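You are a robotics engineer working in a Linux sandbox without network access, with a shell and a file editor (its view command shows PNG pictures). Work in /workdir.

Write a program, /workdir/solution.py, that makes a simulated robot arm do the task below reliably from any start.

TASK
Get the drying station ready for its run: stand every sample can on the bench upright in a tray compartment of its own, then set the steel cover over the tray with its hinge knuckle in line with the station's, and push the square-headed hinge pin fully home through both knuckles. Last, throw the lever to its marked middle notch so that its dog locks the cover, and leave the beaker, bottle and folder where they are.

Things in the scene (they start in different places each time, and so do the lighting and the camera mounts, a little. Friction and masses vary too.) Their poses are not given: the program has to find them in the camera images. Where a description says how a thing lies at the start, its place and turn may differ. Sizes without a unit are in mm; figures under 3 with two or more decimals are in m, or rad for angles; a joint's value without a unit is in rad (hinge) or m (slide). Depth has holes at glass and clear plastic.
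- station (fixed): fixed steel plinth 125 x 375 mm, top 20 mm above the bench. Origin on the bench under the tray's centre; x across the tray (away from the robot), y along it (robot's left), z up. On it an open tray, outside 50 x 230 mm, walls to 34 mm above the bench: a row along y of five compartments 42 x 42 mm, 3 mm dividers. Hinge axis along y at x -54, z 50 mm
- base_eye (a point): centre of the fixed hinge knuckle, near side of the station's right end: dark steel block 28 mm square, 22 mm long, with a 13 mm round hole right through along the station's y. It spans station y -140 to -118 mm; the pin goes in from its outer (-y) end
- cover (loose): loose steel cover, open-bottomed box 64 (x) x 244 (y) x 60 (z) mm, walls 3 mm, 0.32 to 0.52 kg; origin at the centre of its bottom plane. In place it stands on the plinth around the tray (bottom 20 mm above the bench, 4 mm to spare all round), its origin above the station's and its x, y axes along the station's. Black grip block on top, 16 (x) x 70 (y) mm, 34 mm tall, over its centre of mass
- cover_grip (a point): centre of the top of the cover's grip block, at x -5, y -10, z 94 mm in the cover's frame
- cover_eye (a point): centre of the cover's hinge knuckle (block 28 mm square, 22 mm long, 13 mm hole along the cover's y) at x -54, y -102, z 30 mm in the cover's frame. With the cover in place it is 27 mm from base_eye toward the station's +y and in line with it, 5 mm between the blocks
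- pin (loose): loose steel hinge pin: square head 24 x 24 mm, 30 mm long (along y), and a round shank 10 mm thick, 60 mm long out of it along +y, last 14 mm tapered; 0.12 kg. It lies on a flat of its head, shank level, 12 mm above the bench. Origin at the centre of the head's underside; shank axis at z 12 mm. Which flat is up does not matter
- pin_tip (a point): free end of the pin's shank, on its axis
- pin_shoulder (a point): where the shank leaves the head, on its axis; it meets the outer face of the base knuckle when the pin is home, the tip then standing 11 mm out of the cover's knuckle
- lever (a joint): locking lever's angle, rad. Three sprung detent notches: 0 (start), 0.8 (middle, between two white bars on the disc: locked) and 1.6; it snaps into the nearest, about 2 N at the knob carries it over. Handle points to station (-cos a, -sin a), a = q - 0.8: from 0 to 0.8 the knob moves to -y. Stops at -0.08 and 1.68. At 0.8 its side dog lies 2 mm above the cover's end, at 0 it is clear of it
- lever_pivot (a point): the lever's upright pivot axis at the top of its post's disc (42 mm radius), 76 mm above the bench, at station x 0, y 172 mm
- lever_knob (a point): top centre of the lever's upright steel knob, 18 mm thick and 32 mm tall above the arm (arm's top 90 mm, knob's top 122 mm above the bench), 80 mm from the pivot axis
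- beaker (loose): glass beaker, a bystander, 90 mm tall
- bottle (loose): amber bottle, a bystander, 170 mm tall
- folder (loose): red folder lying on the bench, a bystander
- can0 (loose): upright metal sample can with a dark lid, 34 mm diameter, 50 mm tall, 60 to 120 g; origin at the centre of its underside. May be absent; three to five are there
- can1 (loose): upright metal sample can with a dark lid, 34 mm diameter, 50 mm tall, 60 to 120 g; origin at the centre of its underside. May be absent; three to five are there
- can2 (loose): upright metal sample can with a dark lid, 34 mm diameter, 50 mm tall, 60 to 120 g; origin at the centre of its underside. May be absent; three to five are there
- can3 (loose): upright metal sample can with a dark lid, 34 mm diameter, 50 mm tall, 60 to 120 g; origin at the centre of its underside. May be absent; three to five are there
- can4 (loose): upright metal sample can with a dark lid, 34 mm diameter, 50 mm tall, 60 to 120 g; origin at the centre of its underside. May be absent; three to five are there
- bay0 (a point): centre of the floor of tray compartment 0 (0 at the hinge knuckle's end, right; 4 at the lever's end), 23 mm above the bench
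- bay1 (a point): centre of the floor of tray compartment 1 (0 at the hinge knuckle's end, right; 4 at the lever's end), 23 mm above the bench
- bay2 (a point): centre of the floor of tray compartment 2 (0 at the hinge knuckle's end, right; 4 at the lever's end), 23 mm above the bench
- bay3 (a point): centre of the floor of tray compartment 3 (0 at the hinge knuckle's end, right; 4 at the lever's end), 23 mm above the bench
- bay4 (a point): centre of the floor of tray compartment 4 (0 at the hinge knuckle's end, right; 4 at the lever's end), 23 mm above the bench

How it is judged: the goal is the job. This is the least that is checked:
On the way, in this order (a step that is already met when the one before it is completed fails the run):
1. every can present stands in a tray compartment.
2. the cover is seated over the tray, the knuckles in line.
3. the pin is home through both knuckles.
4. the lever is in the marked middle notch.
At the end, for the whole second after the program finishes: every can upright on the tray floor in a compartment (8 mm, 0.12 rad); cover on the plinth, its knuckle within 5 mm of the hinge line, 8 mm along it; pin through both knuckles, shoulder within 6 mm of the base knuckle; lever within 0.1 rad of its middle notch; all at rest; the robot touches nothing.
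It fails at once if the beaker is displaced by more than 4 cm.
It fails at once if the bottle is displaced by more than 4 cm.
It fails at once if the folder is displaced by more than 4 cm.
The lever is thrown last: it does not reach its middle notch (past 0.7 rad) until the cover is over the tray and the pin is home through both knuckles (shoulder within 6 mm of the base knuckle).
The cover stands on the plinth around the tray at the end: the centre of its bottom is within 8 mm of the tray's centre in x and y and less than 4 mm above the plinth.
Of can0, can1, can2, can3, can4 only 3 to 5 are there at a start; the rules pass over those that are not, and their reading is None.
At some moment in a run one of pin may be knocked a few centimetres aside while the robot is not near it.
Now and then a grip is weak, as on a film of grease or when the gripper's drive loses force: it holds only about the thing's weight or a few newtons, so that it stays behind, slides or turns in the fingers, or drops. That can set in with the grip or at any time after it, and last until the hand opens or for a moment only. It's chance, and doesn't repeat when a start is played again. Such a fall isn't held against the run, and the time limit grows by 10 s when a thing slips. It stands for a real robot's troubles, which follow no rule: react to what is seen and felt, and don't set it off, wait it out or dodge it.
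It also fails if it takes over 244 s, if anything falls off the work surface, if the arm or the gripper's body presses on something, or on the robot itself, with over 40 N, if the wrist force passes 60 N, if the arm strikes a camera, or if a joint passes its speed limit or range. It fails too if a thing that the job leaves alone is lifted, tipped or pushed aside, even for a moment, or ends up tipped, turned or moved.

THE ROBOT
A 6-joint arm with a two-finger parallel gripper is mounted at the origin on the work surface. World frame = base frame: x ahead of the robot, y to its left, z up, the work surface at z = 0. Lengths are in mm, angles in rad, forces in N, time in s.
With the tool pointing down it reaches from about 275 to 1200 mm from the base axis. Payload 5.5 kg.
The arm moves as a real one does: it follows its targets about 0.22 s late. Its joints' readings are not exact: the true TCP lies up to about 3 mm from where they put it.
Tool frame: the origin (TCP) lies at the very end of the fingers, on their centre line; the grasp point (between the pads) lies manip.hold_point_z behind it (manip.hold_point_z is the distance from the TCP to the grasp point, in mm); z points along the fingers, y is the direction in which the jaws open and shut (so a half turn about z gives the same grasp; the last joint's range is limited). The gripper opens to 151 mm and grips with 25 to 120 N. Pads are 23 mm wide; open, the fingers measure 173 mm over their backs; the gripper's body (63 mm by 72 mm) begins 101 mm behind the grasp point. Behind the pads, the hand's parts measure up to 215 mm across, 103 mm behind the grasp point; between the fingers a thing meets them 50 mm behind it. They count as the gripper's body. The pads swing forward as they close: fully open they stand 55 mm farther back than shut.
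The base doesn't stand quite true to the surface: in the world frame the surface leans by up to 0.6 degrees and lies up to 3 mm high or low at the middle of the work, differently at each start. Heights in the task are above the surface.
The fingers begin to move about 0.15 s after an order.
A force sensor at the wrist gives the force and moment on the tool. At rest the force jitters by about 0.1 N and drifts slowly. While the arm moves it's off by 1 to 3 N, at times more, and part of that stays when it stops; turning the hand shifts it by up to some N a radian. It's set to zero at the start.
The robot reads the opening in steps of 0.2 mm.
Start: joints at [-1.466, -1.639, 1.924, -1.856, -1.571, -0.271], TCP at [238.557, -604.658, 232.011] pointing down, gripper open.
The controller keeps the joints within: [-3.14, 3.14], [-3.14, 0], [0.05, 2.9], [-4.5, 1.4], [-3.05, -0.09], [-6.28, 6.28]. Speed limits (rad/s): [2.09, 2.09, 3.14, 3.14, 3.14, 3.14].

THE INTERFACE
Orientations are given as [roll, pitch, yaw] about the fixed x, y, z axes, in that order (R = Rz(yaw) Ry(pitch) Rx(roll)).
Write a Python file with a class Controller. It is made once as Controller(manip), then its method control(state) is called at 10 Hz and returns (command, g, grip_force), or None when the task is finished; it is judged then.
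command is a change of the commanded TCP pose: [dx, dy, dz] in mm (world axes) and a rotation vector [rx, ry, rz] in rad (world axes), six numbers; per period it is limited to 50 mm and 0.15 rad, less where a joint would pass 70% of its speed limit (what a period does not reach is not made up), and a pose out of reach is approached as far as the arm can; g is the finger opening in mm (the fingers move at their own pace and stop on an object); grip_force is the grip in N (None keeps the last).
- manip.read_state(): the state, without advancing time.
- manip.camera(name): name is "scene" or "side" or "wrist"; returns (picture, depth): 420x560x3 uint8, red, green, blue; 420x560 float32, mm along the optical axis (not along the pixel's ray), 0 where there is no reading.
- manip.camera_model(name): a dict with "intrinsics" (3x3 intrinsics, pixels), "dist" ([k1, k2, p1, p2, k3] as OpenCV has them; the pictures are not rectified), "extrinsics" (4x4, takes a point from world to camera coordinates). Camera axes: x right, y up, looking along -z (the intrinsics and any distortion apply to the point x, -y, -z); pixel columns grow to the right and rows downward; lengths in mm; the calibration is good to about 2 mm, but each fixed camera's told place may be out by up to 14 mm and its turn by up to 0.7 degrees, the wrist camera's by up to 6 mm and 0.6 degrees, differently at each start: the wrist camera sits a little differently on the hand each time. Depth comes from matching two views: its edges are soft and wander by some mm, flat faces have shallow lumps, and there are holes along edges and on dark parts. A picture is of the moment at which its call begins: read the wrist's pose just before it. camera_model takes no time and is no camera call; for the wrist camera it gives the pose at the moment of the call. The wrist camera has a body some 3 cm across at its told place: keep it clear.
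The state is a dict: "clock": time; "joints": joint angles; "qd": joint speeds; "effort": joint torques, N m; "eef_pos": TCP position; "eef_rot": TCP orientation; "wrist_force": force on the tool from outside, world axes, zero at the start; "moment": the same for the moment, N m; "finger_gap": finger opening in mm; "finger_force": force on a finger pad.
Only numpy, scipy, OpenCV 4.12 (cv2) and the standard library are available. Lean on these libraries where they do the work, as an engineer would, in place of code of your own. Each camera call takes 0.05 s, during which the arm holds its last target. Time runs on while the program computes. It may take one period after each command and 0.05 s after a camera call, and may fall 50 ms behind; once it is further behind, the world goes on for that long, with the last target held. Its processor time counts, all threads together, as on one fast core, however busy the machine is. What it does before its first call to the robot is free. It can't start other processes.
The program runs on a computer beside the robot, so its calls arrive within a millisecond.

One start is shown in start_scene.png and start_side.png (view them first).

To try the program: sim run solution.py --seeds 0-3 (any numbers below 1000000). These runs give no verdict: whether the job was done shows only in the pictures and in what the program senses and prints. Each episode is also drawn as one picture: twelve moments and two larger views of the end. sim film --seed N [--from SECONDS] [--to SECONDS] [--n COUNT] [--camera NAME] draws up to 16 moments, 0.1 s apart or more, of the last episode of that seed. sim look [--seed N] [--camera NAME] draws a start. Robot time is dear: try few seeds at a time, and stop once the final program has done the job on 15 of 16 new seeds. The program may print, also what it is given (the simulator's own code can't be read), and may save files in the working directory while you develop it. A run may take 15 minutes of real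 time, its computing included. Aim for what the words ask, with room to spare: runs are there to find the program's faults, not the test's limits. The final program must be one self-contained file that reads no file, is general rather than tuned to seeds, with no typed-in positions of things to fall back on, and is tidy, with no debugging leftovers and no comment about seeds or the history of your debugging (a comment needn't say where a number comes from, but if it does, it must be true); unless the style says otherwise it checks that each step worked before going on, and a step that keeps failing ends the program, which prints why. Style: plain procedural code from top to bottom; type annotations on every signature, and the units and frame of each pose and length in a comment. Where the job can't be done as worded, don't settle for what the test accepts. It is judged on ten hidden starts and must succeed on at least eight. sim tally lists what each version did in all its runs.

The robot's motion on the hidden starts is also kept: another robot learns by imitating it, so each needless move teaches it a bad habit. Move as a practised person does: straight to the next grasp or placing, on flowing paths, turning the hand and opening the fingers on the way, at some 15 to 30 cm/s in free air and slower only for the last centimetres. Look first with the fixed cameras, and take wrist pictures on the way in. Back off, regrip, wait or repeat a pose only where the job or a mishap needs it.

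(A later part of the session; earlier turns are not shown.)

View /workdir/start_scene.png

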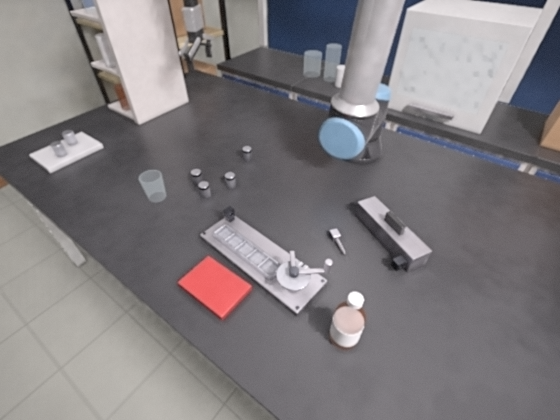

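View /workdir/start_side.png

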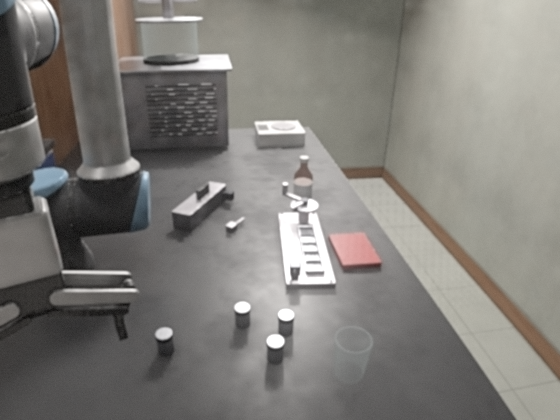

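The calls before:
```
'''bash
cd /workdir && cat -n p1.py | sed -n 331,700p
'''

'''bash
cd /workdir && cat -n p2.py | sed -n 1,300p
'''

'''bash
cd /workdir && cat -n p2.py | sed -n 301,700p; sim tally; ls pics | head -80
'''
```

```text
   331	    pin: Array | None = None                            # pose; None if held or not known
   332	    lever: float = 0.0                                  # rad
   333	
   334	
   335	def tool_in_world(state: dict[str, Any]) -> Array:
   336	    """Measured TCP pose, world frame."""
   337	    return twist(state["eef_pos"], Rotation.from_euler("xyz", state["eef_rot"]).as_rotvec())
   338	
   339	
   340	def measured(rig: Rig) -> Array:
   341	    """Measured TCP pose, station frame."""
   342	    return inv(rig.frame) @ tool_in_world(rig.state)
   343	
   344	
   345	def commanded(rig: Rig) -> Array:
   346	    """Commanded TCP pose, station frame."""
   347	    return inv(rig.frame) @ rig.command
   348	
   349	
   350	def pixel_rays(model: dict[str, Array]) -> Array:
   351	    """For each pixel, the point (mm, camera frame) that it sees at a depth of 1 mm."""
   352	    pixels = np.mgrid[:560, :420].T.reshape(-1, 1, 2).astype(np.float32)
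   353	    flat = cv2.undistortPoints(pixels, np.array(model["intrinsics"]), np.array(model["dist"]))
   354	    x, y = flat.reshape(420, 560, 2).transpose(2, 0, 1)
   355	    return np.dstack([x, -y, -np.ones_like(x)])
   356	
   357	
   358	def cloud(rig: Rig, camera: str, depth: Array, pose: Array) -> Array:
   359	    """A depth picture as one point per pixel (mm), in the frame of the camera's given pose."""
   360	    return cv2.transform(rig.rays[camera] * depth[..., None], pose[:3])
   361	
   362	
   363	def calibrate_wrist_camera(rig: Rig) -> None:
   364	    """Correct the wrist camera's told pose by the flat faces of the wide open hand that it sees."""
   365	    plate_x, link_x, finger_x = 20.7, 13.2, 11.7        # mm, tool frame: faces toward the camera
   366	    plate_z, plate_slope = -155.6, 0.345                # plate's centre line: z + slope * |y|
   367	    pad_y = rig.state["finger_gap"] / 2
   368	    rig.mount = inv(rig.manip.camera_model("wrist")["extrinsics"] @ tool_in_world(rig.state))
   369	    depth = rig.manip.camera("wrist")[1]
   370	    points = cloud(rig, "wrist", depth, rig.mount)[(depth > 0) & (depth < 220)][::2].astype(float)
   371	    for slack in (8.0, 3.0, 1.5, 1.2, 1.2):
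   372	        x, y, z = points.T
   373	        side = np.abs(y)
   374	        rise = z - plate_slope * side - plate_z
   375	        plate = (np.abs(x - plate_x) < slack) & (side > 30) & (side < 85) & (np.abs(rise) < 15)
   376	        link = (np.abs(x - link_x) < slack) & (side > 25) & (side < 70) & (np.abs(rise - 27) < 8)
   377	        pad_level = (z > -84) & (z < -62)
   378	        finger = pad_level & (np.abs(x - finger_x) < slack) & (np.abs(side - pad_y - 4) < 1.5)
   379	        faces = [(plate, [1, 0, 0], x - plate_x), (link, [1, 0, 0], x - link_x),
   380	                 (finger, [1, 0, 0], x - finger_x)]
   381	        for sign in (1, -1):
   382	            pad = pad_level & (np.abs(sign * y - pad_y) < slack) & (np.abs(x) < 7)
   383	            strip = plate & (sign * y > 40) & (sign * y < 70)
   384	            if strip.sum() < 50:
   385	                raise GiveUp("the wrist camera does not see the open hand")
   386	            faces += [(pad, [0, 1, 0], y - sign * pad_y),
   387	                      (strip, [0, -sign * plate_slope, 1],
   388	                       np.full(len(x), np.percentile(rise[strip], [3, 97]).mean()))]
   389	        rows, errors = [np.c_[np.zeros((3, 3)), 3 * np.eye(3)]], [np.zeros(3)]
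   390	        for mask, normal, error in faces:
   391	            weight = 1 / np.sqrt(mask.sum() + 50)
   392	            moment = np.cross(points[mask], normal)
   393	            rows.append(weight * np.c_[np.broadcast_to(normal, moment.shape), moment])
   394	            errors.append(weight * error[mask])
   395	        change = np.linalg.lstsq(np.vstack(rows), -np.concatenate(errors), rcond=None)[0]
   396	        correction = twist(change[:3], change[3:])
   397	        rig.mount, points = correction @ rig.mount, apply(correction, points)
   398	
   399	
   400	def tray_cans(rig: Rig) -> list[Thing]:
   401	    """The cans that stand in the tray."""
   402	    return [(CAN, BAYS[number]) for number in rig.filled]
   403	
   404	
   405	def fixtures(rig: Rig) -> list[Thing]:
   406	    """The station with its lever and the cans in its tray, and the bystanders."""
   407	    return [(STATION, pose_at()), (LEVER, lever_pose(rig.lever))] + tray_cans(rig) + rig.bystanders
   408	
   409	
   410	def placed(shape: Array, pose: Array | None) -> list[Thing]:
   411	    """A list that holds the thing if its pose (station frame) is known."""
   412	    return [] if pose is None else [(shape, pose)]
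   413	
   414	
   415	def all_things(rig: Rig) -> list[Thing]:
   416	    """Everything known to be on the bench."""
   417	    return (fixtures(rig) + placed(COVER, rig.cover) + placed(PIN, rig.pin)
   418	            + [(CAN, can) for can in rig.cans])
   419	
   420	
   421	def wrist_points(rig: Rig) -> Array:
   422	    """What the wrist camera sees, dense along edges and without the hand, mm.
   423	
   424	    The picture also corrects the station frame, and the pose of the load in the hand. As both
   425	    come from one picture, most errors of the camera and of the joints cancel between them.
   426	    """
   427	    rig.state = rig.manip.read_state()
   428	    picture, depth = rig.manip.camera("wrist")
   429	    seen = cloud(rig, "wrist", depth, rig.mount)        # tool frame
   430	    x, y, z = cv2.split(seen)
   431	    outside_pads = (np.abs(y) > rig.state["finger_gap"] / 2 - 2) | (z < -55)
   432	    hand = (z < 2) & (np.abs(x) < 25) & (np.abs(y) < 115) & outside_pads & (depth > 0)
   433	    square = np.ones((5, 5), np.uint8)
   434	    keep = (depth > 0) & (depth < 700) & (cv2.dilate(hand.astype(np.uint8), square) == 0)
   435	    bench = apply(measured(rig), seen[::6, ::6][keep[::6, ::6]])
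   436	    rig.frame = rig.frame @ levelling(bench, 10)
   437	
   438	    wanted = cv2.morphologyEx(cv2.medianBlur(depth, 3), cv2.MORPH_GRADIENT, square) > 6
   439	    wanted[::3, ::3] = True
   440	    seen, rig.shades = seen[keep & wanted], picture[..., 1][keep & wanted]
   441	    points = apply(measured(rig), seen)
   442	    others = [(LEVER, lever_pose(rig.lever))] + tray_cans(rig) + placed(COVER, rig.cover)
   443	    if rig.load:
   444	        rig.load.pose = inv(measured(rig)) @ find_load(rig.load, measured(rig), points)
   445	        rig.load.pad_force = rig.state["finger_force"]
   446	        others.append((rig.load.shape, measured(rig) @ rig.load.pose))
   447	    points = without(points[::2], others + placed(PIN, rig.pin), 5)
   448	    if rig.station_seen:
   449	        rig.frame = rig.frame @ fit(points, STATION, pose_at(), DRIFT, 6)
   450	    else:                                               # only its knuckle fixes it along its length
   451	        station = fit_station(points, pose_at(), 28)
   452	        if support(points, STATION, station) > 1500 and confirmed(layer(points, 56, 70), KNUCKLE, station, 40):
   453	            rig.frame, rig.station_seen = rig.frame @ station, True
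   454	    return apply(measured(rig), seen)
   455	
   456	
   457	def find_load(load: Load, tool: Array, points: Array) -> Array:
   458	    """Pose of the load among points taken at a TCP pose; it may have slid or turned in the hand."""
   459	    expected = tool @ load.pose
   460	    points = points[norm(points - tool[:3, 3], axis=1) < np.abs(load.shape).max() + 40]
   461	    pose = fit(points, load.shape, expected, IN_FINGERS, 8)
   462	    if confirmed(points, load.shape, pose, 500):
   463	        return pose
   464	    pads = np.array([0.0, 0, -12])                      # mm, tool frame
   465	    guesses = [turned(tool @ pose_at(z=slide), pads, np.array([0, pitch, 0])) @ load.pose
   466	               for slide in (0, 16) for pitch in (-1.0, -0.5, 0, 0.5, 1.0)]
   467	    pose = best_fit(thinned(points, 2500), load.shape, guesses, IN_FINGERS, 14, 2)
   468	    return pose if confirmed(points, load.shape, pose, 300) else expected
   469	
   470	
   471	def in_work_area(points: Array) -> Array:
   472	    """Mask of the points (mm, world frame) on the part of the bench in front of the robot."""
   473	    x, y, z = (points[..., axis] for axis in range(3))
   474	    return (x > 150) & (x < 950) & (np.abs(y) < 650) & (x * x + y * y > 275 ** 2) & (z > -50)
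   475	
   476	
   477	def fixed_points(rig: Rig) -> Array:
   478	    """What both fixed cameras see on the bench, below the hand and the arm, mm."""
   479	    found = []
   480	    for camera, pose in rig.fixed.items():
   481	        depth = rig.manip.camera(camera)[1]
   482	        points = cloud(rig, camera, depth, pose)
   483	        found.append(points[(depth > 0) & (points[..., 2] > 7) & (points[..., 2] < 180)])
   484	    points = np.vstack(found)
   485	    x, y, z = apply(inv(measured(rig)), points).T
   486	    hand = (z < 6) & (np.abs(x) < 35) & (np.abs(y) < rig.state["finger_gap"] / 2 + 50)
   487	    return points[in_work_area(apply(rig.frame, points)) & ~hand]
   488	
   489	
   490	# ---------------------------------------------------------------- finding the things
   491	
   492	def loose_points(rig: Rig, points: Array, also: list[Thing], margin: float) -> Array:
   493	    """Points above the bench and `margin` mm clear of the fixtures and of further things."""
   494	    return without(layer(points, 7, 110), fixtures(rig) + also, margin)
   495	
   496	
   497	def find_cover(rig: Rig, points: Array, fallen: bool) -> Array:
   498	    """Pose of the cover among the fixed cameras' points; if it has fallen it may lie aslant."""
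   499	    points = without(layer(points, 7, 175), [(STATION, pose_at()), (LEVER, lever_pose(rig.lever))]
   500	                     + rig.bystanders, 6)
   501	    guesses = slab_guesses(layer(points, 54, 175), (0, 0))
   502	    if not guesses:
   503	        raise GiveUp("the cover is not in sight")
   504	    points = points[norm(points[:, :2] - guesses[0][:2, 3], axis=1) < 170]
   505	    cover = best_fit(points, COVER, guesses, SLIDE, 20, 4)
   506	    if fallen and support(points, COVER, cover, 4) < 0.7 * close_to(points, COVER, cover, 40).sum():
   507	        top = np.median(points[norm(points[:, :2] - guesses[0][:2, 3], axis=1) < 30, 2])
   508	        guesses = [turned(pose_at(z=top - 65) @ guess, COVER_TOP, np.array([pitch, roll, 0]))
   509	                   for guess in guesses for pitch in (-0.35, 0, 0.35) for roll in (-0.3, 0.3)]
   510	        cover = best_fit(points, COVER, guesses, ANYHOW, 25, 4)
   511	    if cover[2, 2] < 0.7 or support(points, COVER, cover, 4) < 0.45 * close_to(points, COVER, cover, 40).sum():
   512	        raise GiveUp("the cover has fallen over and cannot be gripped by its block")
   513	    return cover
   514	
   515	
   516	def find_cans(points: Array) -> list[Array]:
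   517	    """Poses of the cans among the fixed cameras' loose points, all taken to stand upright.
   518	
   519	    One that has fallen gets only its place and the height of its top; a wrist picture does the rest.
   520	    """
   521	    cans = []
   522	    points = points[norm(points[:, :2] - lever_pose(0)[:2, 3], axis=1) > 42]    # not under the disc
   523	    for x, y, _ in clumps(layer(points, 29, 110), 18, 40):
   524	        top = np.percentile(points[norm(points[:, :2] - [x, y], axis=1) < 15, 2], 90)
   525	        standing = abs(top - 50) < 6 and not close_to(np.array([[x, y, 10]]), STATION, pose_at(), 10)[0]
   526	        cans.append(fit(points, CAN, pose_at(x, y), SLIDE_ROUND) if standing else pose_at(x, y, top - 50))
   527	    return cans
   528	
   529	
   530	def find_fallen_can(rig: Rig, points: Array, guess: Array) -> Array | None:
   531	    """Pose of a can that lies any way near a guess, in the latest wrist points; None if none does."""
   532	    others = [thing for thing in all_things(rig) if thing[0] is not CAN] + tray_cans(rig)
   533	    near = points[norm(points[:, :2] - apply(guess, CAN_MIDDLE)[:2], axis=1) < 48]
   534	    near = without(layer(near, 7, 110), others, 3)
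   535	    if len(near) < 150:
   536	        return None
   537	    x, y = np.median(near[:, :2], axis=0)
   538	    top = np.percentile(near[:, 2], 97)
   539	    guesses = [turned(pose_at(x, y, top - rise - 25, yaw), CAN_MIDDLE, np.array([tilt, 0, 0]))
   540	               for tilt, rise, yaws in ((0, 25, [0]), (0.7, 29, np.arange(4) * np.pi / 2),
   541	                                        (np.pi / 2, 17, np.arange(4) * np.pi / 4)) for yaw in yaws]
   542	    can = best_fit(thinned(near, 600), CAN, guesses, ANYHOW, 15, 2)
   543	    if support(near, CAN, can) < 150:
   544	        return None
   545	    lid_is_ahead = can[2, 2] > 0
   546	    if tilt_of(can) > 1.0:                              # the lid is the end with the dark rim
   547	        skin = close_to(points, CAN, can, 2)
   548	        along = apply(inv(can), points[skin])[:, 2] - 25
   549	        ahead, behind = (np.median(np.r_[rig.shades[skin][np.abs(along - end) < 2.5], 128])
   550	                         for end in (21, -21))
   551	        lid_is_ahead = ahead < behind
   552	    return can if lid_is_ahead else turned(can, CAN_MIDDLE, np.array([np.pi, 0, 0]))
   553	
   554	
   555	def find_pin(points: Array, least: int) -> Array | None:
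   556	    """Pose of the pin, lying any way among loose points, if at least `least` of them show it."""
   557	    for x, y, _ in clumps(thinned(layer(points, 18, 110), 1500), 15, 10)[:3]:
   558	        near = points[norm(points[:, :2] - [x, y], axis=1) < 90]
   559	        top = np.percentile(near[norm(near[:, :2] - [x, y], axis=1) < 13, 2], 85)
   560	        flat = abs(top - 24) < 4
   561	        guesses = [turned(pose_at(x, y, 0 if flat else top - 24, yaw), PIN_MIDDLE, np.array([pitch, 0, 0]))
   562	                   for yaw in np.arange(0, 2 * np.pi, 0.2) for pitch in ([0] if flat else [-0.4, 0, 0.4])]
   563	        shank = thinned(near[norm(near[:, :2] - [x, y], axis=1) > 25], 400)
   564	        guess = max(guesses, key=lambda pose: close_to(shank, PIN[1:], pose, 5).sum())
   565	        pin = fit(near, PIN, guess, SLIDE if flat else ANYHOW)
   566	        in_hole = pose_at(PIN_HOME[0, 3], y, top - 24)
   567	        if abs(x - PIN_HOME[0, 3]) < 8 and -45 < y - PIN_HOME[1, 3] < 6 and top > 45:
   568	            pin = fit(near, PIN, in_hole, IN_HOLE)      # the knuckles hide the shank
   569	        if support(near, PIN, pin, 3) > least:
   570	            return pin
   571	    return None
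   572	
   573	
   574	def find_beaker(rig: Rig, depth: Array) -> list[Thing]:
   575	    """Glass on the bench, other than known bystanders: large holes in the scene camera's depth."""
   576	    holes = (depth == 0).astype(np.uint8)
   577	    holes = cv2.morphologyEx(holes, cv2.MORPH_OPEN, np.ones((7, 7), np.uint8))
   578	    camera, found = rig.fixed["scene"], []
   579	    for column, row in cv2.connectedComponentsWithStats(holes)[3][1:].astype(int):
   580	        ray = camera[:3, :3] @ rig.rays["scene"][row, column]
   581	        middle = camera[:3, 3] + ray * (48 - camera[2, 3]) / ray[2]     # at half its height
   582	        if ray[2] < 0 and in_work_area(apply(rig.frame, middle)):
   583	            found.append(middle)
   584	    found = without(np.reshape(found, (-1, 3)), rig.bystanders, 20)
   585	    return [(BEAKER, pose_at(x, y)) for x, y, _ in found]
   586	
   587	
   588	def find_folder(red: Array) -> list[Thing]:
   589	    """The folder as the box around the red points on the bench, mm."""
   590	    if len(red) < 100:
   591	        return []
   592	    red = red[norm(red - np.median(red, axis=0), axis=1) < 110]
   593	    (x, y), (width, length), degrees = cv2.minAreaRect(red[:, :2].astype(np.float32))
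   594	    shape = np.array([[-width / 2, width / 2, -length / 2, length / 2, 0, 16, BOX]])
   595	    return [(shape, pose_at(x, y, 0, np.radians(degrees)))]
   596	
   597	
   598	def survey(rig: Rig) -> None:
   599	    """Place both fixed cameras relative to the station, then find everything on the bench."""
   600	    stations, depths, folder = [], {}, []
   601	    for camera in ("scene", "side"):
   602	        told = inv(rig.manip.camera_model(camera)["extrinsics"])
   603	        picture, depths[camera] = rig.manip.camera(camera)
   604	        points = cloud(rig, camera, depths[camera], told)       # world frame
   605	        keep = (depths[camera] > 0) & in_work_area(points)
   606	        bench = levelling(points[keep], 40)
   607	        points = apply(inv(bench), points[keep])                # world frame, levelled
   608	        red = picture[keep][:, 0] > 1.25 * picture[keep][:, 1] + 10
   609	        points, red_points = points[~red], points[red]
   610	        guesses = stations[:1] or slab_guesses(layer(points, 15, 38), (-15, 37.5))
   611	        if not guesses:
   612	            raise GiveUp("the station is not in sight")
   613	        station = max((fit_station(points, guess, 35) for guess in guesses),
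   614	                      key=lambda pose: support(points, STATION, pose, 4))
   615	        stations.append(station)
   616	        rig.fixed[camera] = inv(bench @ station) @ told
   617	        folder.append(apply(inv(station), layer(red_points, 8, 24)))
   618	    apart = inv(stations[0]) @ stations[1]
   619	    rig.frame = stations[0] @ pose_at(*apart[:2, 3] / 2, 0, yaw_of(apart) / 2)
   620	
   621	    points = fixed_points(rig)
   622	    rig.bystanders = [(BOTTLE, pose_at(x, y)) for x, y, _ in clumps(layer(points, 150, 178), 20, 30)
   623	                      if norm(apply(rig.frame, np.array([x, y, 0]))) > 350]
   624	    rig.bystanders += find_beaker(rig, depths["scene"]) + find_folder(np.vstack(folder))
   625	    find_loose_things(rig, points, False)
   626	    rig.cans = [can for can in rig.cans if flat_on_bench(can)]
   627	    rig.can_count = len(rig.cans)
   628	    if not 3 <= rig.can_count <= len(BAYS):
   629	        raise GiveUp(f"{rig.can_count} cans were seen, where three to five should be")
   630	
   631	
   632	def find_loose_things(rig: Rig, points: Array, fallen: bool) -> None:
   633	    """Note where the cover, the cans outside the tray and the pin are, from the fixed cameras."""
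   634	    if not cover_is_seated(rig):
   635	        rig.cover = find_cover(rig, points, fallen)
   636	    if fallen and norm(rig.cover[:2, 3]) > 200:         # the tray is in view
   637	        tops = layer(points, 68, 78)[:, :2]
   638	        rig.filled = [n for n in rig.filled if (norm(tops - BAYS[n][:2, 3], axis=1) < 12).sum() > 3]
   639	    points = loose_points(rig, points, [(COVER, rig.cover)], 8)
   640	    if not cover_is_seated(rig):
   641	        rig.cans = find_cans(without(points, placed(PIN, rig.pin), 8))
   642	    pin = find_pin(without(points, [(CAN, can) for can in rig.cans], 12), 50)
   643	    rig.pin = rig.pin if pin is None else pin
   644	
   645	
   646	def cover_is_seated(rig: Rig) -> bool:
   647	    """Whether the cover was last seen on the plinth around the tray, its knuckle at the hinge."""
   648	    if rig.cover is None:
   649	        return False
   650	    off = apply(rig.cover, corners(COVER[:1])) - apply(COVER_SEAT, corners(COVER[:1]))
   651	    return bool(np.abs(off[:, :2]).max() < 6 and np.abs(off[:, 2]).max() < 5)
   652	
   653	
   654	def pin_is_home(rig: Rig) -> bool:
   655	    """Whether the pin was last seen through both knuckles with its shoulder at the base knuckle."""
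   656	    if rig.pin is None:
   657	        return False
   658	    off = apply(rig.pin, PIN_SHOULDER) - apply(PIN_HOME, PIN_SHOULDER)
   659	    return bool(abs(off[1]) < 4 and norm(off) < 8 and rig.pin[1, 1] > 0.98)
```

```text
     1	
     2	
     3	# ---------------------------------------------------------------- motion
     4	
     5	PERIOD = 0.1                                            # s
     6	SPEED, BRAKING, ACCELERATION = 280.0, 650.0, 1000.0     # mm/s, mm/s^2, mm/s^2
     7	SPIN, SPIN_BRAKING, SPIN_ACCELERATION = 1.4, 3.0, 4.0   # rad/s, rad/s^2, rad/s^2
     8	HEADROOM = 12.0                                         # mm kept above things passed over
     9	ARCH = 20.0                                             # mm more, over which corners are rounded
    10	GRIP = 25.0                                             # N; in a jam the pads slide before harm is done
    11	TOUCH = 10.0                                            # N
    12	STILL = np.zeros(3)
    13	
    14	
    15	def capped(vector: Array, length: float) -> Array:
    16	    """The vector, shortened to a length if it is longer."""
    17	    return vector * min(1.0, length / max(norm(vector), 1e-9))
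    18	
    19	
    20	def closing_rate(error: Array, top: float, braking: float) -> Array:
    21	    """The rate (mm/s or rad/s), up to `top`, from which an error (mm or rad) is braked to zero."""
    22	    half_step = braking * PERIOD / 2
    23	    return capped(error / PERIOD, min(top, np.sqrt(half_step ** 2 + 2 * braking * norm(error)) - half_step))
    24	
    25	
    26	def time_to_close(error: float, top: float, braking: float) -> float:
    27	    """Seconds that closing_rate needs for an error (mm or rad)."""
    28	    if error < top ** 2 / (2 * braking):
    29	        return np.sqrt(2 * error / braking)
    30	    return error / top + top / (2 * braking)
    31	
    32	
    33	def tick(rig: Rig, velocity: Array, spin: Array) -> Steps:
    34	    """One period toward a velocity (mm/s) and spin (rad/s); notices a load that has left the hand."""
    35	    rig.velocity += capped(capped(velocity, 300) - rig.velocity, ACCELERATION * PERIOD)
    36	    rig.spin += capped(capped(spin, SPIN) - rig.spin, SPIN_ACCELERATION * PERIOD)
    37	    shift, turn = (rig.frame[:3, :3] @ rate * PERIOD for rate in (rig.velocity, rig.spin))
    38	    rig.command[:3, :3] = twist(STILL, turn)[:3, :3] @ rig.command[:3, :3]
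    39	    rig.command[:3, 3] += shift
    40	    yield np.r_[shift, turn], rig.opening, GRIP
    41	    if rig.load and rig.state["finger_gap"] < rig.load.width - 5:
    42	        rig.opening, rig.load = rig.load.width + 18, None
    43	        raise Mishap("it slipped out of the fingers")
    44	
    45	
    46	def grip_faltered(rig: Rig) -> bool:
    47	    """Whether the pad force has changed since the load was last looked at, so that it may have moved."""
    48	    return rig.load is not None and abs(rig.state["finger_force"] - rig.load.pad_force) > 3
    49	
    50	
    51	def pause(rig: Rig, seconds: float) -> Steps:
    52	    """Come to rest and stay there."""
    53	    for _ in range(round(seconds / PERIOD)):
    54	        yield from tick(rig, STILL, STILL)
    55	
    56	
    57	def turn_left(rig: Rig, goal: Array) -> Array:
    58	    """Rotation vector (rad) still to go to a TCP pose, the way round that the last joint allows."""
    59	    yaw = wrapped(yaw_of(goal) - yaw_of(commanded(rig)))
    60	    lag = wrapped(yaw_of(commanded(rig)) - yaw_of(measured(rig)))
    61	    there, here = apply(rig.frame, goal[:3, 3]), rig.state["eef_pos"]
    62	    swing = np.arctan2(there[1], there[0]) - np.arctan2(here[1], here[0])
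    63	    if abs(rig.state["joints"][5] + swing - lag - yaw) > 6.0 and abs(yaw) > 0.2:
    64	        yaw -= np.sign(yaw) * 2 * np.pi
    65	    lean = (pose_at(yaw=-yaw) @ goal)[:3, :3] @ commanded(rig)[:3, :3].T
    66	    return Rotation.from_matrix(lean).as_rotvec() + [0, 0, yaw]
    67	
    68	
    69	def hand_outline(opening: float) -> Array:
    70	    """Points around the fingers, links, body and camera (mm, tool frame) at an opening in mm."""
    71	    half = opening / 2
    72	    sections = [(12, half + 11, 0), (12, half + 11, -25), (13, half + 18, -52), (21, half + 35, -66),
    73	                (21, half / 2 + 38, -105), (32, 42, -125), (45, 45, -240)]      # |x|, |y|, z
    74	    hand = [[a * x, b * y, z] for x, y, z in sections for a in (-1, 0, 1) for b in (-1, 1)]
    75	    pads = [[x, b * half, 0] for x in (-12, 0, 12) for b in (-1, 1)]
    76	    return np.array(hand + pads + [[112, -7, -205]], float)
    77	
    78	
    79	def clearance(things: list[Thing], tool: Array, opening: float) -> float:
    80	    """Least distance (mm) from things to the hand at a TCP pose and opening (mm), if off the bench."""
    81	    hand = apply(tool, hand_outline(opening))
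    82	    gaps = [surface_distance(shape, apply(inv(pose), hand)).min() for shape, pose in things]
    83	    return min(gaps, default=np.inf) if hand[:, 2].min() > 1.5 else -np.inf
    84	
    85	
    86	def within_reach(rig: Rig, tool: Array) -> bool:
    87	    """Whether the arm can take up a TCP pose without a steep hand or the wrist near the base."""
    88	    wrist = apply(rig.frame @ tool, np.array([0.0, 0, -400]))
    89	    return bool(tool[2, 2] < -0.57 and 270 < norm(wrist[:2]) < 1050)
    90	
    91	
    92	def passing_height(rig: Rig, goal: Array) -> float:
    93	    """TCP height (mm) at which the hand and its load clear everything on the way to a TCP pose."""
    94	    body = hand_outline(rig.load.width if rig.load else rig.opening)
    95	    if rig.load:
    96	        body = np.vstack([body, apply(rig.load.pose, corners(rig.load.shape))])
    97	    body = np.vstack([body @ tool[:3, :3].T for tool in (commanded(rig), goal)])
    98	    radius, hang = norm(body[:, :2], axis=1) + 10, -body[:, 2]
    99	    path = np.linspace(commanded(rig)[:3, 3], goal[:3, 3], 50)
   100	    height = 30 + hang.max()
   101	    for shape, pose in all_things(rig):
   102	        for part in shape[:, None]:
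   103	            heights = apply(pose, corners(part))[:, 2]
   104	            path[:, 2] = heights.mean()
   105	            passing = radius > surface_distance(part, apply(inv(pose), path)).min()
   106	            if passing.any():
   107	                height = max(height, heights.max() + hang[passing].max())
   108	    return height + HEADROOM
   109	
   110	
   111	def travel(rig: Rig, goal: Array, height: float, within: float = 0.5) -> Steps:
   112	    """Arch toward a TCP pose, keeping above a height (mm) until straight over it.
   113	
   114	    Returns, still moving, once the level distance left is `within` mm.
   115	    """
   116	    while True:
   117	        here = commanded(rig)[:3, 3]
   118	        offset, turn = (goal[:3, 3] - here) * [1, 1, 0], turn_left(rig, goal)
   119	        if max(norm(offset), 150 * norm(turn)) <= within:
   120	            return
   121	        climb = closing_rate(np.array([0, 0, height + ARCH - here[2]]), SPEED, BRAKING)
   122	        if here[2] < height - HEADROOM / 2 and max(norm(offset), 150 * norm(turn)) > 8:
   123	            yield from tick(rig, climb, STILL)
   124	            continue
   125	        turning = max(time_to_close(norm(turn), SPIN, SPIN_BRAKING), PERIOD)
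   126	        seconds = max(time_to_close(norm(offset), SPEED, BRAKING), turning)
   127	        speed = np.clip(1.3 * norm(offset) / turning, 150, SPEED)       # arrive as the turn ends
   128	        sink = max((min(height, here[2]) - here[2]) / seconds, -SPEED)
   129	        upward = max(sink, climb[2]) if seconds > 0.55 else sink
   130	        yield from tick(rig, closing_rate(offset, speed, BRAKING) + [0, 0, upward],
   131	                        closing_rate(turn, SPIN, SPIN_BRAKING))
   132	
   133	
   134	def approach(rig: Rig, goal: Array, slow_zone: float, slow_speed: float, speed: float = 220.0,
   135	             stop: bool = True) -> Steps:
   136	    """Go straight to a TCP pose at up to `speed` mm/s, the last `slow_zone` mm at `slow_speed`.
   137	
   138	    A touch or a faltering grip stops the move. Returns how far (mm) short of the pose that
   139	    happened, or 0. Without `stop` it returns just before the pose, still moving.
   140	    """
   141	    unloaded = rig.state["wrist_force"]
   142	    for _ in range(150):
   143	        offset, turn = goal[:3, 3] - commanded(rig)[:3, 3], turn_left(rig, goal)
   144	        short = norm(goal[:3, 3] - measured(rig)[:3, 3])
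   145	        if grip_faltered(rig) and short > 25:
   146	            return short
   147	        if grip_faltered(rig) or norm(rig.state["wrist_force"] - unloaded) > TOUCH:
   148	            rig.velocity = capped((measured(rig) - commanded(rig))[:3, 3] / PERIOD, 300)
   149	            yield from tick(rig, rig.velocity.copy(), STILL)
   150	            rig.velocity = np.zeros(3)
   151	            return short
   152	        if norm(offset) < 0.05 and norm(turn) < 0.005 and short < 2 or not stop and norm(offset) < 4:
   153	            return 0.0
   154	        top = min(speed, np.sqrt(slow_speed ** 2 + BRAKING * max(norm(offset) - slow_zone, 0)))
   155	        yield from tick(rig, closing_rate(offset, top, BRAKING), closing_rate(turn, SPIN, SPIN_BRAKING))
   156	    raise Mishap("the hand did not get there")
   157	
   158	
   159	def rise(rig: Rig, height: float) -> Steps:
   160	    """Go straight up to a TCP height in mm; returns while still moving."""
   161	    while commanded(rig)[2, 3] < height:
   162	        climb = np.array([0, 0, height + ARCH - commanded(rig)[2, 3]])
   163	        yield from tick(rig, closing_rate(climb, SPEED, BRAKING), STILL)
   164	
   165	
   166	def grasp(rig: Rig, shape: Array, pose: Array, hold: Array, width: float) -> Steps:
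   167	    """Go down to the TCP pose `hold` (thing's frame) and grip a thing that is `width` mm wide."""
   168	    goal = pose @ hold
   169	    entry = goal @ pose_at(z=-35)
   170	    yield from travel(rig, entry, max(min(passing_height(rig, entry), commanded(rig)[2, 3]), entry[2, 3]))
   171	    short = (yield from approach(rig, entry, 0, 80)) if tilt_of(goal) > 0.1 else 0.0
   172	    if short or (yield from approach(rig, goal, 5, 80)) > 4:
   173	        raise Mishap("the fingers touched something on the way down")
   174	    opening, rig.opening = rig.opening, 0.0
   175	    for _ in range(12):
   176	        before = rig.state["finger_gap"]
   177	        yield from pause(rig, PERIOD)
   178	        if abs(rig.state["finger_gap"] - before) < 0.5 and before < width + 3:
   179	            break
   180	    if abs(rig.state["finger_gap"] - width) > 3:
   181	        rig.opening = opening
   182	        raise Mishap(f"the fingers closed to {rig.state['finger_gap']:.0f} mm, not {width:.0f} mm")
   183	    rig.load = Load(shape, inv(hold), rig.state["finger_gap"], rig.state["finger_force"])
   184	
   185	
   186	def release(rig: Rig, opening: float) -> Steps:
   187	    """Open the fingers to `opening` mm and wait until they are clear of what they held."""
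   188	    rig.load, rig.opening = None, opening
   189	    for _ in range(10):
   190	        yield from pause(rig, PERIOD)
   191	        if rig.state["finger_gap"] > opening - 6:
   192	            return
   193	
   194	
   195	def carry(rig: Rig, target: Array) -> Steps:
   196	    """Bring the load over a target pose, checking both with the wrist camera on the way."""
   197	    yield from rise(rig, passing_height(rig, target @ inv(rig.load.pose)) - HEADROOM / 2)
   198	    for within in (110, 25, 0.5) if rig.station_seen else (170, 110, 60, 25, 0.5):
   199	        wrist_points(rig)
   200	        goal = target @ inv(rig.load.pose)
   201	        if not within_reach(rig, goal):
   202	            raise Mishap("it has turned too far in the fingers")
   203	        yield from travel(rig, goal, passing_height(rig, goal), within)
   204	    if not rig.station_seen:
   205	        viewpoint = hand_down(-30, -50, 0, -np.pi / 2)  # with the knuckle under the camera
   206	        yield from travel(rig, viewpoint, passing_height(rig, viewpoint))
   207	        yield from look_again(rig)
   208	        if not rig.station_seen:
   209	            raise Mishap("the wrist camera does not make out the station")
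   210	        yield from carry(rig, target)
   211	
   212	
   213	def look_again(rig: Rig) -> Steps:
   214	    """Let the load settle in the fingers and see where it is; returns its pose."""
   215	    yield from pause(rig, 0.3)
   216	    wrist_points(rig)
   217	    return measured(rig) @ rig.load.pose
   218	
   219	
   220	def set_down(rig: Rig, target: Array, slow_zone: float, slow_speed: float) -> Steps:
   221	    """Carry the load to a target pose and lower it, the last `slow_zone` mm at `slow_speed` mm/s."""
   222	    in_line = False
   223	    for _ in range(5):
   224	        if not in_line:
   225	            yield from carry(rig, target)
   226	        goal = target @ inv(rig.load.pose)
   227	        if clearance(fixtures(rig), goal, rig.load.width + 12) < 0:
   228	            raise Mishap("the hand has no room to set it down")
   229	        if (yield from approach(rig, goal, slow_zone, slow_speed)) < 3:
   230	            return
   231	        blocked = not grip_faltered(rig)
   232	        off = inv(target) @ (yield from look_again(rig))
   233	        if off[2, 3] < 3 and norm(off[:2, 3]) < 5 and tilt_of(off) < 0.1:
   234	            return
   235	        in_line = not blocked and norm(off[:2, 3]) < max(2, off[2, 3] / 10) and tilt_of(off) < 0.1
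   236	    raise Mishap("it does not go down into its place")
   237	
   238	
   239	def put_aside(rig: Rig) -> Steps:
   240	    """Lay the load on the nearest free part of the bench, with the hand upright."""
   241	    tool = hand_down(0, 0, 0, -np.pi / 2 if rig.load.shape is CAN else yaw_of(commanded(rig)))
   242	    body = apply(tool @ rig.load.pose, corners(rig.load.shape))
   243	    spots = np.mgrid[-400:-100:20, -400:400:20, 10:11].reshape(3, -1).T.astype(float)
   244	    spots = spots[norm(apply(rig.frame, spots), axis=1) > 400]
   245	    room = np.min([surface_distance(shape, apply(inv(pose), spots)) for shape, pose in all_things(rig)], axis=0)
   246	    wanted = norm(body[:, :2], axis=1).max() + 60
   247	    x, y, _ = spots[np.argmax(20 * np.minimum(room, wanted) - norm(spots - commanded(rig)[:3, 3], axis=1))]
   248	    goal = pose_at(x, y, max(1 - body[:, 2].min(), 4)) @ tool
   249	    yield from travel(rig, goal, passing_height(rig, goal))
   250	    for _ in range(3):
   251	        rig.load.pad_force = rig.state["finger_force"]
   252	        if not (yield from approach(rig, goal, 20, 40)) or not grip_faltered(rig):
   253	            break
   254	    yield from release(rig, rig.load.width + 18)
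   255	
   256	
   257	# ---------------------------------------------------------------- the four steps
   258	
   259	# How each thing is held: the TCP pose in the thing's frame, mm.
   260	CAN_HOLD = hand_down(0, 0, 18, -np.pi / 2)
   261	COVER_HOLD = hand_down(-5, -10, 65, np.pi / 2)
   262	PIN_HOLD = hand_down(0, -1, 4, np.pi / 2)
   263	KNOB_CAGE = hand_down(-80, 0, 104, np.pi)
   264	
   265	
   266	def plan_can_grasp(rig: Rig, can: Array) -> tuple[Array, Array]:
   267	    """The can's pose turned about its axis, and a TCP pose in that frame, that leave the hand room.
   268	
   269	    The hand leans against the axis of a lying can, so that standing it up swings it only half way.
   270	    """
   271	    holds = [(0, CAN_HOLD)]                             # with the effort that each means
   272	    for lean, pivot, effort in ((np.pi / 8, 30, 6), (np.pi / 4, 30, 8), (np.pi / 2, 25, 30)):
   273	        leaning = twist(np.array([0, 0, pivot]), np.array([lean, 0, 0]))
   274	        holds += [(effort + 7 - depth, leaning @ hand_down(0, 0, -depth, -np.pi / 2)) for depth in (7, 4)]
   275	    options = []
   276	    for (effort, hold), yaw in product(holds, np.radians(np.arange(0, 360, 15))):
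   277	        pose = can @ pose_at(yaw=yaw)
   278	        if within_reach(rig, pose @ hold):
   279	            swivel = abs(wrapped(yaw_of(pose @ hold) - yaw_of(CAN_HOLD)))
   280	            options.append((effort + 1.5 * swivel + 6 * tilt_of(pose @ hold) + 10 * abs(pose[2, 0]), pose, hold))
   281	    others = [(shape, pose) for shape, pose in all_things(rig) if pose is not rig.cans[0]]
   282	    best, cheapest = None, np.inf
   283	    for cost, pose, hold in sorted(options, key=lambda option: option[0]):
   284	        if cost < cheapest:
   285	            room = min(clearance(others, pose @ hold, opening) for opening in (34, 43, rig.opening))
   286	            cost += max(12 - room, 0) + 5 * max(2 - room, 0)
   287	            if room > -1 and cost < cheapest:
   288	                best, cheapest = (pose, hold), cost
   289	    if best is None:
   290	        raise Mishap("there is no room for the hand at the can")
   291	    return best
   292	
   293	
   294	def bay_of(can: Array) -> int | None:
   295	    """Number of the bay on whose floor a can with this pose stands upright, if any."""
   296	    return next((number for number, bay in enumerate(BAYS)
   297	                 if can[2, 2] > 0.99 and (np.abs(can - bay)[:3, 3] < [7, 7, 4]).all()), None)
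   298	
   299	
   300	def reach_can(rig: Rig) -> Steps:
```

```text
   301	    """Go over the first of the loose cans; returns its pose from the wrist camera, or None."""
   302	    can = rig.cans[0]
   303	    if flat_on_bench(can):
   304	        can, hold = plan_can_grasp(rig, can)
   305	        height = passing_height(rig, can @ hold)
   306	        for within in (110, 12):
   307	            yield from travel(rig, can @ hold, height, within)
   308	            points = wrist_points(rig)
   309	            seen = fit(points, CAN, can, SLIDE_ROUND, 18)
   310	            found = confirmed(points, CAN, seen, 150)
   311	            can = seen if found else can
   312	        if found:
   313	            return can
   314	    viewpoint = hand_down(can[0, 3], can[1, 3] + 60, 0, yaw_of(CAN_HOLD))
   315	    yield from travel(rig, viewpoint, max(passing_height(rig, viewpoint), 100))
   316	    yield from pause(rig, 0.3)
   317	    return find_fallen_can(rig, wrist_points(rig), can)
   318	
   319	
   320	def load_can(rig: Rig) -> Steps:
   321	    """Move the nearest loose can to the farthest free bay that is needed."""
   322	    rig.opening = 52.0
   323	    if not rig.cans:
   324	        aside = hand_down(-150, 150 if commanded(rig)[1, 3] < 50 else -150, 0, yaw_of(commanded(rig)))
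   325	        yield from travel(rig, aside, 220)
   326	        raise Mishap("a can is out of sight")
   327	    rig.cans.sort(key=lambda can: norm(can[:2, 3] - commanded(rig)[:2, 3]))
   328	    can = yield from reach_can(rig)
   329	    if can is None:
   330	        raise Mishap("the can is not where it was")
   331	    if bay_of(can) is not None:                         # it has dropped into a bay
   332	        rig.cans.pop(0)
   333	        rig.filled = sorted({*rig.filled, bay_of(can)})
   334	        return
   335	    rig.cans[0] = can
   336	    can, hold = plan_can_grasp(rig, can)
   337	    yield from grasp(rig, CAN, can, hold, 34)
   338	    rig.cans.pop(0)
   339	    if tilt_of(hold) > 1:                               # no room to lean the hand where it lay
   340	        raise Mishap("the can has to be moved before it can be stood up")
   341	
   342	    free = [number for number in range(len(BAYS)) if number not in rig.filled]
   343	    bay = free[min(len(rig.cans), len(free) - 1)]
   344	    yield from set_down(rig, pose_at(z=0.5) @ BAYS[bay], 16, 35)
   345	    yield from release(rig, 48)
   346	    points = wrist_points(rig)
   347	    can = fit(without(points, fixtures(rig), 2), CAN, BAYS[bay], ANYHOW, 14)
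   348	    if bay_of(can) != bay or support(points, CAN, can) < 400:
   349	        raise Mishap("the can does not stand in its bay")
   350	    rig.filled.append(bay)
   351	    if len(rig.filled) == rig.can_count:                # make sure that none was overlooked
   352	        points = loose_points(rig, fixed_points(rig), [(COVER, rig.cover)], 8)
   353	        rig.cans = [can for can in find_cans(points) if flat_on_bench(can)]
   354	        rig.can_count = min(rig.can_count + len(rig.cans), len(BAYS))
   355	
   356	
   357	def seat_cover(rig: Rig) -> Steps:
   358	    """Set the cover over the tray."""
   359	    rig.opening = 40.0
   360	    height = passing_height(rig, rig.cover @ COVER_HOLD)
   361	    for within in (110, 12):
   362	        yield from travel(rig, rig.cover @ COVER_HOLD @ pose_at(z=-35), height, within)
   363	        points = wrist_points(rig)
   364	        seen = fit(points, COVER, rig.cover, SLIDE if flat_on_bench(rig.cover) else ANYHOW, 18)
   365	        found = support(points, COVER, seen) > 1000
   366	        rig.cover = seen if found else rig.cover
   367	    if not found:
   368	        raise Mishap("the cover is not where it was")
   369	    if support(layer(apply(inv(rig.cover), points), 70, 100), COVER[1:2], pose_at()) < 100:
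   370	        raise GiveUp("the cover has fallen over and cannot be gripped by its block")
   371	    if cover_is_seated(rig):
   372	        return
   373	    yield from grasp(rig, COVER, rig.cover, COVER_HOLD, 16)
   374	    rig.cover = None
   375	
   376	    yield from set_down(rig, COVER_SEAT, 19, 30)
   377	    yield from release(rig, 40)
   378	    rig.cover = COVER_SEAT
   379	    points = wrist_points(rig)
   380	    cover = fit(without(points, [(STATION, pose_at())], 2), COVER, COVER_SEAT, ANYHOW, 14)
   381	    rig.cover = cover if support(points, COVER, cover) > 1000 else None
   382	    if not cover_is_seated(rig):
   383	        raise Mishap("the cover is not seated")
   384	
   385	
   386	def look_for_pin(rig: Rig) -> Array | None:
   387	    """Pose of the pin near where it was last seen, from a wrist picture; None if it is not there."""
   388	    points = wrist_points(rig)
   389	    points = points[norm(points[:, :2] - rig.pin[:2, 3], axis=1) < 170]
   390	    if flat_on_bench(rig.pin):
   391	        pin = fit(points, PIN, rig.pin, SLIDE, 12)
   392	        if support(points, PIN[:1], pin) > 200 and support(points, PIN[1:], pin) > 150:
   393	            return pin
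   394	    points = loose_points(rig, points, [(COVER, rig.cover)], 2.5)
   395	    if not flat_on_bench(rig.pin):
   396	        pin = fit(points, PIN, rig.pin, IN_HOLE, 14)
   397	        if confirmed(points, PIN, pin, 250):
   398	            return pin
   399	    return find_pin(points, 300)
   400	
   401	
   402	def plan_pin_grasp(rig: Rig) -> tuple[Array, float, float]:
   403	    """A TCP pose (pin's frame) that leaves the hand room, the pin's width there and the opening, mm.
   404	
   405	    Close beside something, the head is pinched by its ends, above the shank, to be moved away.
   406	    """
   407	    options = [(turned(pose_at(), PIN_MIDDLE, np.array([pitch, 0, 0])) @ pose_at(z=lift) @ PIN_HOLD, 24, opening)
   408	               for pitch, lift in ((0, 0), (0, 6), (0.4, 3), (-0.4, 3)) for opening in (38, 30)]
   409	    options += [(hand_down(x, 0, 18, yaw), 30, 42) for x in (5, -5, 12, -12) for yaw in (0, np.pi)]
   410	    others = [thing for thing in all_things(rig) if thing[0] is not PIN]
   411	    for hold, width, opening in options:
   412	        if within_reach(rig, rig.pin @ hold) and clearance(others, rig.pin @ hold, opening) > 1.5:
   413	            return hold, width, opening
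   414	    raise Mishap("there is no room for the hand at the pin")
   415	
   416	
   417	def push_pin(rig: Rig) -> Steps:
   418	    """Push the held pin along the hinge line until its shoulder meets the base knuckle."""
   419	    for _ in range(5):
   420	        wrist_points(rig)
   421	        off = inv(PIN_HOME) @ measured(rig) @ rig.load.pose
   422	        depth = off[1, 3]                               # mm; the tip enters at -60, 0 is home
   423	        if norm((apply(off, PIN_TIP) - PIN_TIP)[::2]) > 2:
   424	            depth = depth if depth > -54 else min(depth, -66)
   425	            yield from approach(rig, PIN_HOME @ pose_at(y=depth) @ inv(rig.load.pose), 0, 30, 30)
   426	        home = PIN_HOME @ pose_at(y=2.5) @ inv(rig.load.pose)
   427	        short = 0.0
   428	        if depth < -52:
   429	            entered = PIN_HOME @ pose_at(y=-48) @ inv(rig.load.pose)
   430	            short = yield from approach(rig, entered, 0, 30, 30, False)
   431	        if not short and (yield from approach(rig, home, 6, 12, 50)) < 5:
   432	            return
   433	        if not grip_faltered(rig):
   434	            yield from approach(rig, PIN_HOME @ pose_at(y=-8) @ inv(PIN_HOME) @ commanded(rig), 0, 30, 30)
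   435	        yield from pause(rig, 0.3)
   436	
   437	
   438	def insert_pin(rig: Rig) -> Steps:
   439	    """Fetch the pin and push it home through both knuckles."""
   440	    rig.opening = 38.0
   441	    find_loose_things(rig, fixed_points(rig), False)
   442	    if rig.pin is None:
   443	        raise Mishap("the pin is not in sight")
   444	    for within in (70, 8, 0.5):
   445	        goal = rig.pin @ PIN_HOLD @ pose_at(z=-35)
   446	        yield from travel(rig, goal, passing_height(rig, goal), within)
   447	        seen = look_for_pin(rig)
   448	        steady = seen is not None and norm((seen - rig.pin)[:3, 3]) < 8
   449	        rig.pin = rig.pin if seen is None else seen
   450	        if steady and within < 10:
   451	            break
   452	    if seen is None:
   453	        raise Mishap("the pin is not where it was")
   454	    if pin_is_home(rig):
   455	        return
   456	    hold, width, rig.opening = plan_pin_grasp(rig)
   457	    yield from grasp(rig, PIN, rig.pin, hold, width)
   458	    x, y, z = apply(inv(PIN_HOME) @ rig.pin, PIN_TIP) - PIN_SHOULDER    # tip from the hole's mouth
   459	    rig.pin = None
   460	    if width > 24:
   461	        raise Mishap("the pin has to be moved before it can be gripped by its flats")
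   462	
   463	    if np.hypot(x, z) > 10 or not -3 < y < 65:
   464	        lined_up = PIN_HOME @ pose_at(y=-68)
   465	        yield from carry(rig, lined_up)
   466	        while (yield from approach(rig, lined_up @ inv(rig.load.pose), 0, 60)) > 3:
   467	            if not grip_faltered(rig):
   468	                raise Mishap("the pin touched something on the way down")
   469	            yield from look_again(rig)
   470	    yield from push_pin(rig)
   471	    rig.pin = measured(rig) @ rig.load.pose
   472	    yield from pause(rig, 0.1)
   473	    yield from release(rig, 38)
   474	    seen = look_for_pin(rig)
   475	    rig.pin = rig.pin if seen is None else seen
   476	    if seen is None or not pin_is_home(rig):
   477	        raise Mishap("the pin is not home")
   478	
   479	
   480	def plan_lever_cage(rig: Rig) -> Array:
   481	    """A TCP pose (lever's frame) with the knob between the pads and the hand clear of the bottle."""
   482	    def cost(turn: float) -> float:
   483	        room = min(clearance(rig.bystanders, lever_pose(angle) @ KNOB_CAGE @ pose_at(yaw=turn), rig.opening)
   484	                   for angle in np.linspace(rig.lever, LEVER_LOCKED, 3))
   485	        return 4 * abs(turn) + max(25 - room, 0)
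   486	
   487	    return KNOB_CAGE @ pose_at(yaw=min((0, -0.5, 0.5, -1.0, 1.0), key=cost))
   488	
   489	
   490	def throw_lever(rig: Rig) -> Steps:
   491	    """Take the knob between the pads and lead it round to the middle notch."""
   492	    rig.opening = 32.0
   493	    cage = plan_lever_cage(rig)
   494	    goal = lever_pose(rig.lever) @ cage
   495	    height = passing_height(rig, goal)
   496	    yield from travel(rig, goal, height, 30)
   497	    wrist_points(rig)
   498	    yield from travel(rig, goal, height)
   499	    if (yield from approach(rig, goal, 5, 80)):
   500	        raise Mishap("the fingers touched something at the knob")
   501	    rig.opening = 20.0
   502	    for share in (1 - np.cos(np.linspace(0, np.pi, 12)[1:])) / 2:
   503	        goal = lever_pose(rig.lever + share * (LEVER_LOCKED - rig.lever)) @ cage
   504	        yield from tick(rig, (goal - commanded(rig))[:3, 3] / PERIOD, turn_left(rig, goal) / PERIOD)
   505	        if norm(rig.state["wrist_force"]) > 25:
   506	            raise Mishap("the lever is blocked")
   507	    yield from approach(rig, goal, 5, 80)
   508	    yield from release(rig, 32)
   509	    rig.lever = LEVER_LOCKED
   510	    yield from rise(rig, 140)
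   511	    yield from pause(rig, 0.4)
   512	    rig.lever = find_lever(wrist_points(rig))
   513	    if abs(rig.lever - LEVER_LOCKED) > 0.07:
   514	        raise Mishap("the lever is not in its middle notch")
   515	
   516	
   517	def find_lever(points: Array) -> float:
   518	    """The lever's angle (rad) among wrist points."""
   519	    notches = [lever_pose(angle) for angle in (0, LEVER_LOCKED, 2 * LEVER_LOCKED)]
   520	    lever = best_fit(layer(points, 84, 130), LEVER, notches, SWIVEL, 15, 2)
   521	    return yaw_of(lever) + LEVER_LOCKED
   522	
   523	
   524	def next_step(rig: Rig) -> Callable[[Rig], Steps] | None:
   525	    """The first step that is still to be done."""
   526	    if not cover_is_seated(rig):
   527	        return load_can if len(rig.filled) < rig.can_count else seat_cover
   528	    if not pin_is_home(rig):
   529	        return insert_pin
   530	    return throw_lever if abs(rig.lever - LEVER_LOCKED) > 0.07 else None
   531	
   532	
   533	def recover(rig: Rig) -> Steps:
   534	    """After a mishap: empty the hand, lift it out of the way, let things settle and look again."""
   535	    if rig.load:
   536	        with suppress(Mishap):
   537	            yield from put_aside(rig)
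   538	    else:
   539	        yield from pause(rig, 0.2)
   540	    yield from rise(rig, max(passing_height(rig, commanded(rig)), 100))
   541	    yield from pause(rig, 0.7)
   542	    find_loose_things(rig, fixed_points(rig), True)
   543	
   544	
   545	def job(rig: Rig) -> Steps:
   546	    """The whole task, from the first look to the last check."""
   547	    calibrate_wrist_camera(rig)
   548	    survey(rig)
   549	    failures = Counter()
   550	    while (step := next_step(rig)) is not None:
   551	        progress = (step, len(rig.filled))
   552	        try:
   553	            yield from step(rig)
   554	        except Mishap as reason:
   555	            print(f"{rig.state['clock']:.1f} s, {step.__name__}: {reason}")
   556	            failures[progress] += 1
   557	            if failures[progress] == 6:
   558	                raise GiveUp(f"{step.__name__} keeps failing") from reason
   559	            yield from recover(rig)
   560	
   561	
   562	class Controller:
   563	    """Runs the job, one period per call."""
   564	
   565	    def __init__(self, manip: Any) -> None:
   566	        state = manip.read_state()
   567	        self.rig = Rig(manip, state, tool_in_world(state))
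   568	        self.rig.rays = {camera: pixel_rays(manip.camera_model(camera))
   569	                         for camera in ("scene", "side", "wrist")}
   570	        self.steps = job(self.rig)
   571	
   572	    def control(self, state: dict[str, Any]) -> Command | None:
   573	        self.rig.state = state
   574	        try:
   575	            return next(self.steps, None)
   576	        except (GiveUp, Mishap) as reason:
   577	            print(f"stopped: {reason}")
   578	            return None
version 1, grab.py: 1 runs, on seeds 0; peak wrist force 0 N, highest fall 0 mm, largest shift of a thing to be left alone 0 mm
version 2, grab.py: 47 runs, on seeds 1-11,100-135; peak wrist force 0 N, highest fall 0 mm, largest shift of a thing to be left alone 0 mm
version 3, tour.py: 1 runs, on seeds 0; peak wrist force 1 N, highest fall 0 mm, largest shift of a thing to be left alone 0 mm
version 4, dev.py: 1 runs, on seeds 0; peak wrist force 8 N, highest fall 0 mm, largest shift of a thing to be left alone 0 mm
version 5, dev.py: 4 runs, on seeds 0-3; peak wrist force 64 N, highest fall 19 mm, largest shift of a thing to be left alone 0 mm
version 6, dev.py: 1 runs, on seeds 2; peak wrist force 61 N, highest fall 1 mm, largest shift of a thing to be left alone 0 mm
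version 7, dev.py: 8 runs, on seeds 0-7; peak wrist force 16 N, highest fall 1 mm, largest shift of a thing to be left alone 0 mm
version 8, dev.py: 4 runs, on seeds 8-11; peak wrist force 47 N, highest fall 658 mm, largest shift of a thing to be left alone 0 mm
version 9, dev.py: 4 runs, on seeds 12-15; peak wrist force 7 N, highest fall 48 mm, largest shift of a thing to be left alone 0 mm
version 10, dev.py: 4 runs, on seeds 12-15; peak wrist force 60 N, highest fall 71 mm, largest shift of a thing to be left alone 0 mm
version 11, dev.py: 12 runs, on seeds 16-27; peak wrist force 16 N, highest fall 13 mm, largest shift of a thing to be left alone 0 mm
The program as it stands hasn't run.
a.png
all_scene.png
all_side.png
b.png
c.png
film_13_0.png
film_14_0.png
film_18_0.png
film_18_1.png
film_18_2.png
film_18_3.png
film_19_2.png
film_27_0.png
film_27_1.png
film_27_2.png
film_27_3.png
film_27_4.png
film_27_5.png
film_27_6.png
film_27_7.png
film_31_10.png
film_31_11.png
film_31_8.png
film_31_9.png
film_35_12.png
film_35_13.png
film_35_14.png
film_35_15.png
film_75_12.png
film_75_13.png
film_75_14.png
film_75_15.png
film_87_16.png
film_87_17.png
film_87_18.png
film_87_19.png
film_87_20.png
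film_87_21.png
film_87_22.png
film_87_23.png
film_87_24.png
film_87_25.png
film_87_26.png
film_87_27.png
```

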